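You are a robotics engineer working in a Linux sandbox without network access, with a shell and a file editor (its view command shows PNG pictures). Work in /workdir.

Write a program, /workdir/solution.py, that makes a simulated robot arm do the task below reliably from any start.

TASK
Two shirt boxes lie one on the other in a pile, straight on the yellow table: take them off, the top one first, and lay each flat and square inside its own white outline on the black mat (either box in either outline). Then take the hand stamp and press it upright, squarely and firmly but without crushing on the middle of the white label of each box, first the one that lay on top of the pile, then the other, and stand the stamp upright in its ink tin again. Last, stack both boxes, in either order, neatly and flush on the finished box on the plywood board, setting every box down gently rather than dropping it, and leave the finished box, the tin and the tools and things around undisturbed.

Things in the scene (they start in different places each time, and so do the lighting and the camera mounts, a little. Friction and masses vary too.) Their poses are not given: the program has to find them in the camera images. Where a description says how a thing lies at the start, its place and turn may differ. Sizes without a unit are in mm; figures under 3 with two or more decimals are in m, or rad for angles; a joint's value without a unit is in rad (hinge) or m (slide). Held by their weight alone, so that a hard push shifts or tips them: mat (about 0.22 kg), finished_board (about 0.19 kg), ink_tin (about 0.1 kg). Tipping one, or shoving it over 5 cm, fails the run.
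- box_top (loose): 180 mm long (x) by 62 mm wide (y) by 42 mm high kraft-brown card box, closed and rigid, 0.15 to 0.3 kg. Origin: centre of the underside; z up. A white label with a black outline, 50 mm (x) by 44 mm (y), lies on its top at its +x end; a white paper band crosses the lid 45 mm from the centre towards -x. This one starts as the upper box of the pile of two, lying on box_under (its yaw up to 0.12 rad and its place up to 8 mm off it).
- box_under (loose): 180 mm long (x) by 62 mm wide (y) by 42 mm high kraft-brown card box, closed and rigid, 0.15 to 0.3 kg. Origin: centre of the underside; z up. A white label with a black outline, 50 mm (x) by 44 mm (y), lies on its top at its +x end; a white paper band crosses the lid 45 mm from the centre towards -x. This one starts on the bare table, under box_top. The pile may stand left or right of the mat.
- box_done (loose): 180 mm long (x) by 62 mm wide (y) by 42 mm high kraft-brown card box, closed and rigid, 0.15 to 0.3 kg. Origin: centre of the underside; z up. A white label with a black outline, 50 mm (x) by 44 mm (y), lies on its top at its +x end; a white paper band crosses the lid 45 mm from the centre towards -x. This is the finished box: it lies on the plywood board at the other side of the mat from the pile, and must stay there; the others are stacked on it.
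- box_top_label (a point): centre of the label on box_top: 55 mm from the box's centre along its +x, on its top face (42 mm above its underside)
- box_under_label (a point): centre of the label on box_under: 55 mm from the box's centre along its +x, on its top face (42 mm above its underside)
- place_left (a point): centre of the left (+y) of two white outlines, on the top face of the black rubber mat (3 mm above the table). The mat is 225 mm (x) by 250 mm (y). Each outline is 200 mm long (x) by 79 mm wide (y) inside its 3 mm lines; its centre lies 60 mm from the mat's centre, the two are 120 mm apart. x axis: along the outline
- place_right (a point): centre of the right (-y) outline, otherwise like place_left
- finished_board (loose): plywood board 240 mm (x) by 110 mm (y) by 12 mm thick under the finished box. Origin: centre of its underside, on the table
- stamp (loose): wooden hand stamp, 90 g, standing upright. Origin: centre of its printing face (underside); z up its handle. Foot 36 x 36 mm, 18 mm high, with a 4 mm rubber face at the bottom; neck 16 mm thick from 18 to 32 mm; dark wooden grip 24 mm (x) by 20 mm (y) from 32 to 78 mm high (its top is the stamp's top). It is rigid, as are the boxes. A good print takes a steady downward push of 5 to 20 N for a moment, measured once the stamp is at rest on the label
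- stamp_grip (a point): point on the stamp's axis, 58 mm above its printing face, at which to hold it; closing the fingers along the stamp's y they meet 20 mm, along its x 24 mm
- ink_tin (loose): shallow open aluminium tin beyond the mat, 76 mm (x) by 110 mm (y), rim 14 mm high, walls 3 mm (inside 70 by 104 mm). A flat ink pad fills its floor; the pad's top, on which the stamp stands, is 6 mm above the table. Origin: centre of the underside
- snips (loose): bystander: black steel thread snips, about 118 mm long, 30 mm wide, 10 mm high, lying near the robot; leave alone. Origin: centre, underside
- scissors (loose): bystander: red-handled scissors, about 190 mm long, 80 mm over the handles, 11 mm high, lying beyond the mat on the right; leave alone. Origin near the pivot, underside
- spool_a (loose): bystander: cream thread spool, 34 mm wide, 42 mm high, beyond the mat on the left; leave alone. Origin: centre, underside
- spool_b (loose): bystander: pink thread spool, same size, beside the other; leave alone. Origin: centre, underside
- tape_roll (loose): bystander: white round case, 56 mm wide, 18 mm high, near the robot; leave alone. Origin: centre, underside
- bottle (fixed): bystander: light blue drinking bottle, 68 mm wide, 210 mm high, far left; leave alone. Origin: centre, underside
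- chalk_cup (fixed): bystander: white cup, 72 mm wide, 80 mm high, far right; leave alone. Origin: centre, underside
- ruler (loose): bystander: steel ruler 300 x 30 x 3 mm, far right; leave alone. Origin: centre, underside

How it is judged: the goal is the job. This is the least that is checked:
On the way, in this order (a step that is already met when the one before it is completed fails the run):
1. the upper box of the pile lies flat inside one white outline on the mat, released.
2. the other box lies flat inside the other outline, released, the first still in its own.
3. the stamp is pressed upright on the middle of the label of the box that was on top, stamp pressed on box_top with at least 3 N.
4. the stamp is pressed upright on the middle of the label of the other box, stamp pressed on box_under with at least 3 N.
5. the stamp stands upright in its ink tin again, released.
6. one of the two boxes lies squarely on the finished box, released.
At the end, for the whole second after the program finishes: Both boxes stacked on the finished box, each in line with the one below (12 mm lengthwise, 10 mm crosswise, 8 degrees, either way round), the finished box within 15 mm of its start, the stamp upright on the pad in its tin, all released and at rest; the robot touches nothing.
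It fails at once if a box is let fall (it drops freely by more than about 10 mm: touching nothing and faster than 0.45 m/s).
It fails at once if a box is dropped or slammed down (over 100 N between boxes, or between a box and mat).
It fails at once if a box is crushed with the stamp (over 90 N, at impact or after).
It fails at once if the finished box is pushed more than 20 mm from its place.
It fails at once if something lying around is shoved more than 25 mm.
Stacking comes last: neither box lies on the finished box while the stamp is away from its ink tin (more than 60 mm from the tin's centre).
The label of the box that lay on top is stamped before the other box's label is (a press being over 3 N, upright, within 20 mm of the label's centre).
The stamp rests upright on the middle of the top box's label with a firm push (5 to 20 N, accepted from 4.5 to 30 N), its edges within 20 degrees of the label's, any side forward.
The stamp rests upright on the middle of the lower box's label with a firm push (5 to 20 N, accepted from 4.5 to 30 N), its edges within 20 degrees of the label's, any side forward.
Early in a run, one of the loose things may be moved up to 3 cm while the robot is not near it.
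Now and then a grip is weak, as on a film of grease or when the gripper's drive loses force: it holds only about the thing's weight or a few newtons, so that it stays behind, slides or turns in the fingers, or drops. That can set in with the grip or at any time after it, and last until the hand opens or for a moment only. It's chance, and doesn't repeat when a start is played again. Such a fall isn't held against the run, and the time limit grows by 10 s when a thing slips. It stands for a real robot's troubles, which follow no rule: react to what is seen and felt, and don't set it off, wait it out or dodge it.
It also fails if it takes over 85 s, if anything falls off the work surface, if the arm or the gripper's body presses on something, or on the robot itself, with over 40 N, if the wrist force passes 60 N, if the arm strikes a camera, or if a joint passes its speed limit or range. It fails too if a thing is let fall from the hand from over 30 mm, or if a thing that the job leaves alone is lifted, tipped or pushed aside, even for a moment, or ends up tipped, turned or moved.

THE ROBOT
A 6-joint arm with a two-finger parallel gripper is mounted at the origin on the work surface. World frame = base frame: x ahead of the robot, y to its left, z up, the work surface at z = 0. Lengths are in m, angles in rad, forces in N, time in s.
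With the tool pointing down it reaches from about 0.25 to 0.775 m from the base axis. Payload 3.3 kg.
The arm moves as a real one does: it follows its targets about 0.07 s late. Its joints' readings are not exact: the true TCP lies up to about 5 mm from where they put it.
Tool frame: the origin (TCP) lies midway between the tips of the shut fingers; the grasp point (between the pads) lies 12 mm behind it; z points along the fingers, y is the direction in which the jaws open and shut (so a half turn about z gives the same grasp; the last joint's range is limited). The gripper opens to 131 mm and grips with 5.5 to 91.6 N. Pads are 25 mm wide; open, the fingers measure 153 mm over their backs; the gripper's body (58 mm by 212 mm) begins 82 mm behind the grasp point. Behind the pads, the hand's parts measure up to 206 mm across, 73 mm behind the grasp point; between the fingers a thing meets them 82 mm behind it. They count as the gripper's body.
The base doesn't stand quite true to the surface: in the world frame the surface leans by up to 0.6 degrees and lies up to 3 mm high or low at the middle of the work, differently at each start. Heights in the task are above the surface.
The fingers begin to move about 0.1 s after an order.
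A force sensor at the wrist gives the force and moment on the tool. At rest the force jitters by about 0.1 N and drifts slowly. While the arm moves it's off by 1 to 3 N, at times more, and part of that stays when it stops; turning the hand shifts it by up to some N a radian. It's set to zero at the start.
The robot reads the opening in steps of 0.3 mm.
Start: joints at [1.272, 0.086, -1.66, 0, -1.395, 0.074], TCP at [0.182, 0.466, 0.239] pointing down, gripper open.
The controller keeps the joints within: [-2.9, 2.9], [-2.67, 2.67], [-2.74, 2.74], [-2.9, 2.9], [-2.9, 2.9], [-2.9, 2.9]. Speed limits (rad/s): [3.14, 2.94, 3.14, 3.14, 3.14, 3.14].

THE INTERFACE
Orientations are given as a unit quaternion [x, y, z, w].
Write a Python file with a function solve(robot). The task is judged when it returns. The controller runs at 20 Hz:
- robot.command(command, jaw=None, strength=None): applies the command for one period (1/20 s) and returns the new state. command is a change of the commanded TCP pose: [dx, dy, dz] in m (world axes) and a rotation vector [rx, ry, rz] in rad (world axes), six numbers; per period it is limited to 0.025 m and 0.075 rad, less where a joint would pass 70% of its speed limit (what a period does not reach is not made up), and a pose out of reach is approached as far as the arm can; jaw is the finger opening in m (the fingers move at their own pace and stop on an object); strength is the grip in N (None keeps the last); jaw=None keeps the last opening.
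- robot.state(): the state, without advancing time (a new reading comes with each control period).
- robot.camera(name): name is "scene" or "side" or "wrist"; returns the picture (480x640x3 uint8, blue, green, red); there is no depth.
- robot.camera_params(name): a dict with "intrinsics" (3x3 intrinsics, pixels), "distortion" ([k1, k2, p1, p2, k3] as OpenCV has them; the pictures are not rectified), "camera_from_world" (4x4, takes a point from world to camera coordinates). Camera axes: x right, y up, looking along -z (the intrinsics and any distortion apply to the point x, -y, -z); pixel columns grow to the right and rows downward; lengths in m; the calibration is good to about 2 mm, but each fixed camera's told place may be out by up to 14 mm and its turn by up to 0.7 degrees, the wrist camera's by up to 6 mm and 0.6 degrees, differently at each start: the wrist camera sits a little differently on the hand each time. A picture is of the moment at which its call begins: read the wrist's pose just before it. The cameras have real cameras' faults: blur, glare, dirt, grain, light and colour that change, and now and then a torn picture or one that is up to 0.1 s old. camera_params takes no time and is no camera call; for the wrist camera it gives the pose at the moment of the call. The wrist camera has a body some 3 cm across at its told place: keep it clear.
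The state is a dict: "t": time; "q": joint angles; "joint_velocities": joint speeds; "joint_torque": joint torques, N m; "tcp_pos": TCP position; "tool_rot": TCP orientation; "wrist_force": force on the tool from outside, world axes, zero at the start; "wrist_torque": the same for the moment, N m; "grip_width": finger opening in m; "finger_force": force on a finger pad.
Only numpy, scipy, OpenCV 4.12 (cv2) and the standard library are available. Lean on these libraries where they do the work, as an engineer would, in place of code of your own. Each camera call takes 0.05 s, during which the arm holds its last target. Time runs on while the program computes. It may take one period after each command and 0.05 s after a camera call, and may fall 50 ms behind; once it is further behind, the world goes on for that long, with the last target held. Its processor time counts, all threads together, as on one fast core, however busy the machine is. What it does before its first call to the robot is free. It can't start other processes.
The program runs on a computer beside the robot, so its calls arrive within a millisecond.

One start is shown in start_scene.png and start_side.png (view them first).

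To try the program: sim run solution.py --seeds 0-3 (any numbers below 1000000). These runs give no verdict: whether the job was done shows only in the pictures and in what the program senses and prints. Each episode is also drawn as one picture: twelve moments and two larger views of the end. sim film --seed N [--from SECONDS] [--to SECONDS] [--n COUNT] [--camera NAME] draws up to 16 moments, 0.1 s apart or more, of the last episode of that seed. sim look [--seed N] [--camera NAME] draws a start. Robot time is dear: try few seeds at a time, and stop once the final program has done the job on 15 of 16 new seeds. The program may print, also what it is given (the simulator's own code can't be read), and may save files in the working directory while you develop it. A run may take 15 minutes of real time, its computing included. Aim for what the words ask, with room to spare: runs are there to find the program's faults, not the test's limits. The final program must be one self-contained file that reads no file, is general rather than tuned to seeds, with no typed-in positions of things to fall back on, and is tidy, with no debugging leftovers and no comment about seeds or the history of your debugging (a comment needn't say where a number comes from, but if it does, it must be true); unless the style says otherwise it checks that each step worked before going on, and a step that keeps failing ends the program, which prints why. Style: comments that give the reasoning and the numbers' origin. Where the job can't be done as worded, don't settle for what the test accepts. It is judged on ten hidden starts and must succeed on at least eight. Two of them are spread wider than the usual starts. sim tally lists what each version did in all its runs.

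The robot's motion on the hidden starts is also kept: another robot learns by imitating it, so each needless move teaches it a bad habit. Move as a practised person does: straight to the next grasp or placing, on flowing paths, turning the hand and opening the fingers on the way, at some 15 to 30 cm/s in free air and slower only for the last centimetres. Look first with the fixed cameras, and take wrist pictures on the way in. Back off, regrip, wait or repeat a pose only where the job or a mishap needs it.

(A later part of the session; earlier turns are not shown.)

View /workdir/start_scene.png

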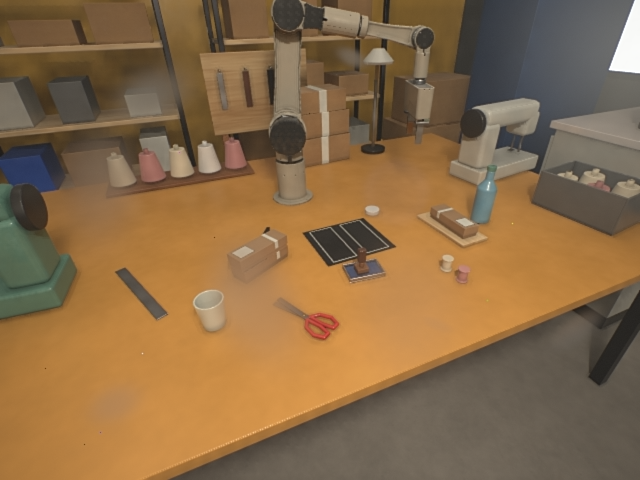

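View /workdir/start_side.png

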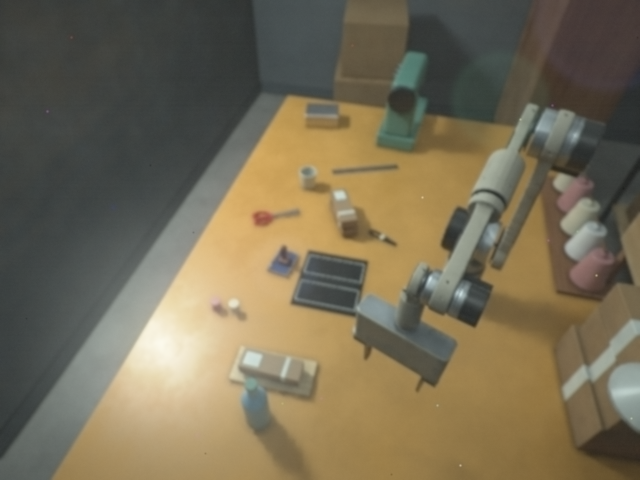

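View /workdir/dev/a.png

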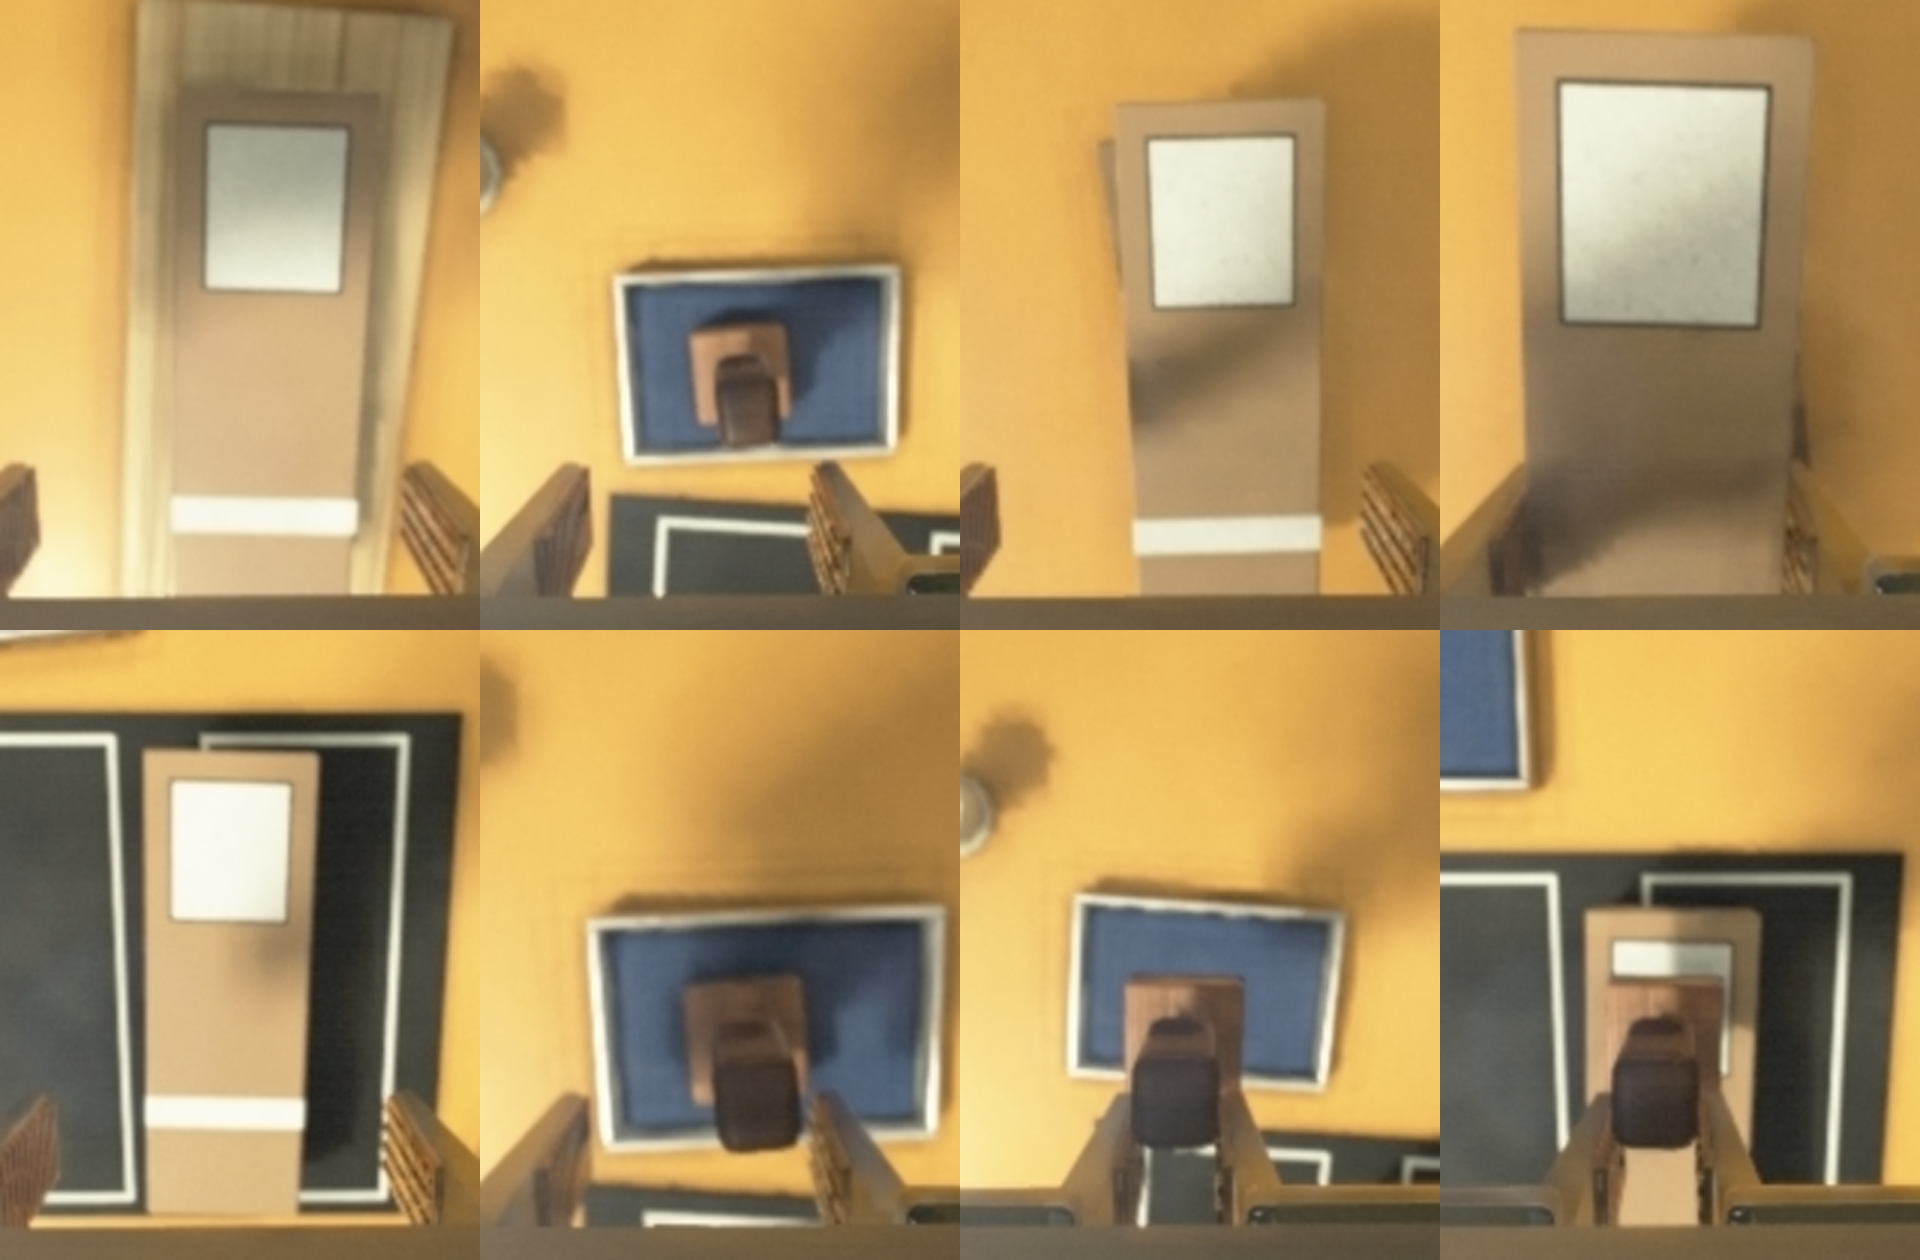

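```bash
cd /workdir/dev; cat > vis.py <<'E'
import cv2
import numpy as np
from scipy import fft, ndimage
from scipy.optimize import least_squares
from scipy.spatial.transform import Rotation

cv2.setNumThreads(1)

def frame(x=0., y=0., z=0., yaw=0., pitch=0., roll=0.):
    T = np.eye(4)
    T[:3, :3] = Rotation.from_euler("ZYX", [yaw, pitch, roll]).as_matrix()
    T[:3, 3] = x, y, z
    return T

def coords(T):
    return np.r_[T[:3, 3], Rotation.from_matrix(T[:3, :3]).as_euler("ZYX")]

def apply(T, points):
    return points @ T[:3, :3].T + T[:3, 3]

def wrap(angle, period=2 * np.pi):
    return (angle + period / 2) % period - period / 2

def block(length, width, z0, z1, x=0., y=0.):
    return np.array([(x + i * length / 2, y + j * width / 2, z) for z in (z1, z0)
                     for i, j in ((1, 1), (-1, 1), (-1, -1), (1, -1))])

def tone(*bgr):
    return np.log(np.array(bgr, np.float32) + 12)

TABLE, KRAFT, KRAFT_SIDE = tone(70, 140, 195), tone(90, 118, 155), tone(45, 72, 110)
WHITE, BLACK, INK = tone(175, 185, 192), tone(42, 42, 45), tone(100, 65, 55)
PLY, WOOD, DARK_WOOD = tone(90, 140, 170), tone(55, 80, 135), tone(35, 40, 60)
STEP, BRIGHT, LINE = range(3)

def edge(a, b, kind, weight=1., pitch=.005):
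    a, b = np.array(a, float), np.array(b, float)
    n = max(3, round(np.linalg.norm(b - a) / pitch))
    along = (b - a) / np.linalg.norm(b - a)
    return np.array([[*p, *along, kind, weight] for p in np.linspace(a, b, n + 2)[1:-1]])

def rim(length, width, z, kind, weight=1., pitch=.005, x=0., y=0.):
    c = block(length, width, z, z, x, y)[:4]
    return np.vstack([edge(c[i - 1], c[i], kind, weight, pitch) for i in range(4)])

class Shape:
    def __init__(self, parts, edges, level, ground=TABLE):
        self.parts, self.level, self.ground = parts, level, ground
        self.edges = np.vstack(edges)

def box_parts(z=0.):
    return [(block(.18, .062, z, z + .042), KRAFT, KRAFT_SIDE),
            (block(.05, .044, z + .042, z + .042, x=.055), WHITE, WHITE),
            (block(.012, .062, z + .042, z + .042, x=-.045), WHITE, WHITE)]

BOX_EDGES = [rim(.18, .062, .042, STEP, .5, .007), rim(.049, .043, .042, BRIGHT, 1, .004, x=.055),
             edge((-.039, -.031, .042), (-.039, .031, .042), BRIGHT, 1, .004),
             edge((-.051, .031, .042), (-.051, -.031, .042), BRIGHT, 1, .004)]
BOX = Shape(box_parts(), BOX_EDGES, .042)
PILE = Shape(box_parts(-.042)[:1] + box_parts(), BOX_EDGES, .042)
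DONE = Shape([(block(.24, .11, -.012, 0), PLY, PLY)] + box_parts(), BOX_EDGES, .042)
MAT = Shape([(block(.225, .25, 0, 0), BLACK, BLACK)]
            + [(block(l, w, 0, 0, y=y), c, c) for y in (-.06, .06)
               for l, w, c in ((.206, .085, WHITE), (.2, .079, BLACK))],
            [rim(.203, .082, 0, LINE, 1, .008, y=y) for y in (-.06, .06)], 0.)
STAMP_PARTS = [(block(.036, .036, 0, .018), WOOD, WOOD - .4), (block(.022, .022, .032, .078), DARK_WOOD, DARK_WOOD)]
STAMP = Shape(STAMP_PARTS, [rim(.036, .036, .018, STEP, 1, .003)], .018, INK)
TIN = Shape([(block(.076, .11, 0, .014), WHITE, KRAFT), (block(.07, .104, .014, .014), INK, INK)],
            [rim(.073, .107, .014, LINE)], .014)

def finger_edges(width):
    out = []
    for s in (1, -1):
        y = s * width / 2
        out += [edge((-.0125, y, 0), (.0125, y, 0), STEP, 1, .002),
                edge((-.0125, y, 0), (-.0125, y, .03), STEP, 1, .002),
                edge((.0125, y + s*.004, 0), (.0125, y + s * .011, .05), STEP, 1, .003)]
    return np.vstack(out)

class View:
    def __init__(self, image, params, shift=0.):
        self.image = cv2.GaussianBlur(image, (3, 3), .6).astype(np.float32)
        self.K, self.distortion = params["intrinsics"], params["distortion"]
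        self.T = np.diag([1., -1, -1, 1]) @ params["camera_from_world"]
        self.T[:3, 3] += shift
        self.clear = np.ones(image.shape[:2], np.uint8)

    def project(self, points):
        p = apply(self.T, points)
        n = p[..., :2] / np.maximum(p[..., 2:], .01)
        if self.distortion.any():
            r2 = (n * n).sum(-1, keepdims=True)
            n = n * (1 + r2 * (self.distortion[0] + r2 * self.distortion[1]))
        return n * self.K.diagonal()[:2] + self.K[:2, 2]

    def hide(self, corners):
        hull = cv2.convexHull(self.project(corners).round().astype(np.int32))
        cv2.fillConvexPoly(self.clear, hull, 0)
        cv2.polylines(self.clear, [hull], True, 0, 5)

    def sample(self, pixels):
        pixels = pixels.astype(np.float32)
        return (cv2.remap(self.image, pixels, None, cv2.INTER_LINEAR),
                cv2.remap(self.clear, pixels, None, cv2.INTER_NEAREST))

def draw(shape, pose, eye, cell, n):
    """Template"""
    level = pose[2, 3] + shape.level
    canvas = np.empty((2 * n, 2 * n, 3), np.float32)
    canvas[:] = shape.ground
    mask = np.zeros((2 * n, 2 * n), np.uint8)
    for corners, top, side in shape.parts:
        p = apply(pose, corners)
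        p = eye[:2] + (p[:, :2] - eye[:2]) * (eye[2] - level) / (eye[2] - p[:, 2:])
        p = (((p - pose[:2, 3]) * 2 / cell + n + .5) * 16).astype(np.int32)
        hull = cv2.convexHull(p)
        cv2.fillConvexPoly(canvas, hull, side.tolist(), shift=4)
        cv2.fillConvexPoly(canvas, p[:4], top.tolist(), shift=4)
        cv2.fillConvexPoly(mask, hull, 1, shift=4)
    return (cv2.GaussianBlur(cv2.resize(canvas, (n, n), interpolation=cv2.INTER_AREA), (3, 3), .7),
            cv2.dilate(mask[::2, ::2], np.ones((5, 5))))

def search(views, shape, centre, reach, yaws, cell, slack=0):
    h = int(reach / cell)
    radius = np.linalg.norm(shape.parts[0][0][0, :2]) + .03
    n = fft.next_fast_len(int(2 * (h + radius / cell)/2)+1, real=True)*2
    axis = (np.arange(n) - n // 2) * cell
    plane = np.dstack([*np.meshgrid(axis, axis), np.full((n, n), shape.level)]) + centre
    window = np.arange(-h, h + 1)
    def spectra(colours, mask):
        c = (colours - cv2.mean(colours, mask)[:3]).astype(np.float32).transpose(2, 0, 1) * mask
        return fft.rfft2(np.concatenate([mask[None], (c * c).sum(0)[None], c]))
    pictures = []
    for view in views:
        colours, clear = view.sample(view.project(plane))
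        pictures.append((spectra(np.log(colours + 12), clear), np.linalg.inv(view.T)[:3, 3]))
    best = (-1., None)
    for yaw in yaws:
        pose, total = frame(*centre, yaw), 0.
        for I, eye in pictures:
            colours, mask = draw(shape, pose, eye, cell, n)
            T = spectra(colours, mask).conj()
            sums = fft.irfft2(np.concatenate([I * T[0], T[1:] * I[0], (I[2:] * T[2:]).sum(0)[None]]))
            sums = sums[:, window[:, None], window]
            count, ii, i, tt, t, it = np.maximum(sums[0], 1), sums[1], sums[2:5], sums[5], sums[6:9], sums[9]
            spread = (ii - (i * i).sum(0) / count + .003 * count) * (tt - (t * t).sum(0) / count + .003 * count)
            score = (it - (i * t).sum(0) / count) / np.sqrt(np.maximum(spread, 1e-6))
            score *= np.minimum(1, count / (.4 * mask.sum()))
            total += .1 * score + .9 * ndimage.maximum_filter(score, 2 * slack + 1)
        row, col = np.unravel_index(total.argmax(), total.shape)
        if total[row, col] / len(views) > best[0]:
            best = total[row, col] / len(views), frame(*(centre + [window[col] * cell, window[row] * cell, 0]), yaw)
    return best

def fit(view, edges, pose, sigma, spans=(5, 3, 2), dbg=None):
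    sigma = np.array(sigma, float)
    free = np.flatnonzero(sigma)
    def moved(u):
        d = np.zeros(6)
        d[free] = u * sigma[free]
        return pose @ frame(*d)
    u = np.zeros(len(free))
    for span in spans:
        T = moved(u)
        pixels = view.project(apply(T, edges[:, :3]))
        along = view.project(apply(T, edges[:, :3] + .001 * edges[:, 3:6])) - pixels
        normal = along[:, ::-1] * [1, -1] / np.linalg.norm(along, axis=1, keepdims=True)
        steps = np.arange(-span - 2, span + 2.1, .5)
        profile, clear = view.sample(pixels[:, None] + steps[:, None] * normal[:, None])
        seen = clear[:, 4:-4].all(1)
        if seen.sum() < 15:
            return pose, 0., 0.
        profile, pixels, normal, e = profile[seen], pixels[seen], normal[seen], edges[seen]
        profile /= profile.mean(1, keepdims=True) + 12
        slope = ndimage.gaussian_filter1d(profile, 1., axis=1, order=1) * 2
        ridge = -ndimage.gaussian_filter1d(profile.mean(2), 2.2, axis=1, order=2) * 8
        response = np.choose(e[:, 6:7].astype(int), [np.linalg.norm(slope, axis=2) * .6, slope.mean(2), ridge])
        k = 4 + (response * np.exp(-.5 * (steps / span) ** 2))[:, 4:-4].argmax(1)
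        a, b, c = (response[np.arange(len(k)), k + j] for j in (-1, 0, 1))
        offset = steps[k] + .5 * np.clip((c - a) / np.maximum(2 * (2 * b - a - c), 1e-6), -1, 1)
        weight = e[:, 7] * np.clip(b / .06, 0, 1)
        found = pixels + offset[:, None] * normal
        def miss(u):
            return ((view.project(apply(moved(u), e[:, :3])) - found) * normal).sum(1)
        r0 = miss(u)
        J = np.column_stack([(miss(u + 1e-3 * d) - r0) / 1e-3 for d in np.eye(len(u))])
        A = np.vstack([J * weight[:, None], np.eye(len(u))])
        y = np.r_[(J @ u - r0) * weight, np.zeros(len(u))]
        u = least_squares(lambda v: A @ v - y, u, jac=lambda v: A, loss="cauchy", f_scale=span / 5, max_nfev=12, x_scale='jac').x
    good = (abs(miss(u)) < .9) & (b > .025)
    if dbg is not None: dbg.update(found=found, good=good, miss=miss(u), e=e, b=b)
    return moved(u), np.average(good, weights=e[:, 7]), seen.mean()

FLIP = np.diag([1., -1, -1, 1])
def hand_of(s):
    T = np.eye(4); T[:3, :3] = Rotation.from_quat(s['tool_rot']).as_matrix(); T[:3, 3] = s['tcp_pos']
    return T @ FLIP
def hand_blocks(w):
    return [block(.058, .212, .094, .15)] + [block(.025, .011, 0, .094, y=s * (w / 2 + .0055)) for s in (1, -1)]
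E
cat > t1.py <<'E'
from vis import *
import pickle,time
np.set_printoptions(precision=3,suppress=True,linewidth=200)
ims=[]
for i in range(12):
    d=pickle.load(open(f's{i}.pkl','rb')); V=[View(*d[c]) for c in('scene','side')]
    t0=time.process_time()
    ms=[search([v],MAT,np.array([.48,0,.003]),.2,np.arange(-.45,.46,.09),.007) for v in V]
    m=(coords(ms[0][1])+coords(ms[1][1]))/2
    print(i,'mat %.2f %.2f'%(ms[0][0],ms[1][0]),m[:4])
    for v,a in zip(V,ms): v.T[:3,3]+=v.T[:3,:3]@(a[1][:3,3]-m[:3])
    s,T=search(V,TIN,m[:3]+[.18,0,-.003],.13,np.arange(-.6,.61,.15),.005,1); print('  tin %.2f'%s,coords(T)[:4])
    for sg in(1,-1):
        for sh,z in((DONE,.012),(PILE,.042)):
            s,T=search(V,sh,np.array([.5,m[1]+sg*.35,z]),.22,np.arange(36)*np.pi/18,.008,1)
            print('  ',sg,z,'%.2f'%s,coords(T)[:4])
    print('  t',time.process_time()-t0)
    v=View(*d['wrist']); H=hand_of(d['s']); im=cv2.resize(d['wrist'][0],None,fx=4,fy=4,interpolation=cv2.INTER_CUBIC)
    for p in v.project(apply(H,finger_edges(d['s']['grip_width'])[:,:3])): cv2.circle(im,tuple((p*4+1.5).astype(int)),1,(0,255,0),-1)
    for p in v.project(apply(H,block(.058,.212,.094,.094))): cv2.circle(im,tuple((p*4+1.5).astype(int)),3,(0,255,0),-1)
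    ims.append(np.hstack([im[240*4:320*4,140*4:250*4],im[240*4:320*4,370*4:480*4]]))
cv2.imwrite('a.png',np.vstack([np.hstack(ims[k:k+2]) for k in range(0,12,2)]))
E
python3 t1.py
```

View /workdir/dev/a.png

```text
0 mat 0.74 0.80 [ 0.434  0.049  0.003 -0.09 ]
  tin 0.66 [0.62  0.084 0.    0.   ]
   1 0.012 0.76 [ 0.588  0.343  0.012 -0.349]
   1 0.042 0.63 [ 0.588  0.343  0.042 -0.349]
   -1 0.012 0.51 [ 0.428 -0.413  0.012 -0.175]
   -1 0.042 0.74 [ 0.444 -0.389  0.042 -0.175]
  t 0.9724499600000001
1 mat 0.82 0.82 [0.487 0.039 0.003 0.09 ]
  tin 0.66 [0.667 0.019 0.    0.15 ]
   1 0.012 0.75 [ 0.596  0.252  0.012 -0.524]
   1 0.042 0.56 [ 0.596  0.252  0.042 -0.524]
   -1 0.012 0.52 [ 0.356 -0.32   0.012  1.396]
   -1 0.042 0.83 [ 0.372 -0.311  0.042  1.396]
  t 0.9080566980000002
2 mat 0.78 0.81 [ 0.508 -0.112  0.003 -0.09 ]
  tin 0.66 [ 0.703 -0.042  0.     0.   ]
   1 0.012 0.62 [0.396 0.238 0.012 0.   ]
   1 0.042 0.42 [0.412 0.222 0.042 0.175]
   -1 0.012 0.48 [ 0.428 -0.374  0.012  0.   ]
   -1 0.042 0.72 [ 0.452 -0.382  0.042  0.175]
  t 0.882306029
3 mat 0.75 0.81 [ 0.427 -0.007  0.003  0.   ]
  tin 0.68 [ 0.627 -0.027  0.     0.15 ]
   1 0.012 0.68 [ 0.46   0.391  0.012 -0.349]
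   1 0.042 0.39 [ 0.428  0.375  0.042 -0.698]
   -1 0.012 0.42 [ 0.524 -0.341  0.012  2.793]
   -1 0.042 0.63 [ 0.532 -0.325  0.042  2.793]
  t 1.1685121029999994
4 mat 0.74 0.81 [ 0.469  0.007  0.003 -0.09 ]
  tin 0.69 [0.649 0.037 0.    0.   ]
   1 0.012 0.74 [0.5   0.437 0.012 0.349]
   1 0.042 0.56 [0.508 0.437 0.042 0.349]
   -1 0.012 0.45 [ 0.444 -0.271  0.012 -2.269]
   -1 0.042 0.77 [ 0.46  -0.263  0.042 -2.443]
  t 0.9435086580000007
5 mat 0.76 0.80 [ 0.522  0.007  0.003 -0.045]
  tin 0.61 [0.697 0.057 0.    0.   ]
   1 0.012 0.47 [ 0.404  0.373  0.012 -2.443]
   1 0.042 0.79 [ 0.388  0.389  0.042 -2.443]
   -1 0.012 0.72 [ 0.42  -0.359  0.012 -0.698]
   -1 0.042 0.46 [ 0.452 -0.359  0.042 -0.698]
  t 0.9233304499999999
6 mat 0.80 0.84 [0.438 0.105 0.003 0.   ]
  tin 0.72 [0.633 0.045 0.    0.   ]
   1 0.012 0.47 [ 0.444  0.463  0.012 -2.793]
   1 0.042 0.75 [ 0.444  0.471  0.042 -2.793]
   -1 0.012 0.69 [ 0.588 -0.285  0.012  0.349]
   -1 0.042 0.60 [ 0.604 -0.261  0.042  3.142]
  t 0.9404033570000001
7 mat 0.76 0.84 [ 0.413 -0.045  0.003  0.   ]
  tin 0.69 [ 0.598 -0.045  0.    -0.15 ]
   1 0.012 0.79 [0.532 0.272 0.012 0.349]
   1 0.042 0.50 [0.54  0.265 0.042 0.349]
   -1 0.012 0.45 [ 0.444 -0.371  0.012 -1.047]
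   -1 0.042 0.66 [ 0.468 -0.371  0.042 -0.873]
  t 0.9265763709999995
8 mat 0.73 0.86 [ 0.504 -0.098  0.003  0.09 ]
  tin 0.64 [ 0.689 -0.138  0.    -0.15 ]
   1 0.012 0.53 [ 0.356  0.3    0.012 -0.698]
   1 0.042 0.81 [ 0.38   0.292  0.042 -0.698]
   -1 0.012 0.64 [ 0.468 -0.392  0.012 -0.524]
   -1 0.042 0.75 [ 0.484 -0.376  0.042 -0.524]
  t 1.0524059549999993
9 mat 0.78 0.83 [0.512 0.025 0.003 0.09 ]
  tin 0.65 [0.686 0.114 0.    0.15 ]
   1 0.012 0.53 [0.516 0.35  0.012 0.175]
   1 0.042 0.83 [0.516 0.358 0.042 0.349]
   -1 0.012 0.67 [ 0.484 -0.245  0.012  0.175]
   -1 0.042 0.45 [ 0.676 -0.421  0.042  1.92 ]
  t 1.2507475970000002
10 mat 0.81 0.84 [ 0.462 -0.004  0.003 -0.09 ]
  tin 0.60 [ 0.637 -0.024  0.     0.   ]
   1 0.012 0.68 [0.54  0.386 0.012 0.   ]
   1 0.042 0.56 [0.548 0.378 0.042 0.   ]
   -1 0.012 0.53 [ 0.58  -0.257  0.012  2.793]
   -1 0.042 0.80 [ 0.58  -0.249  0.042 -0.349]
  t 0.904076066
11 mat 0.76 0.81 [ 0.518  0.087  0.003 -0.09 ]
  tin 0.63 [ 0.718  0.092  0.    -0.15 ]
   1 0.012 0.52 [ 0.62   0.342  0.012 -2.094]
   1 0.042 0.80 [ 0.628  0.334  0.042 -2.269]
   -1 0.012 0.68 [ 0.548 -0.39   0.012 -0.524]
   -1 0.042 0.68 [ 0.556 -0.374  0.042 -0.524]
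  t 1.2192167099999995
```

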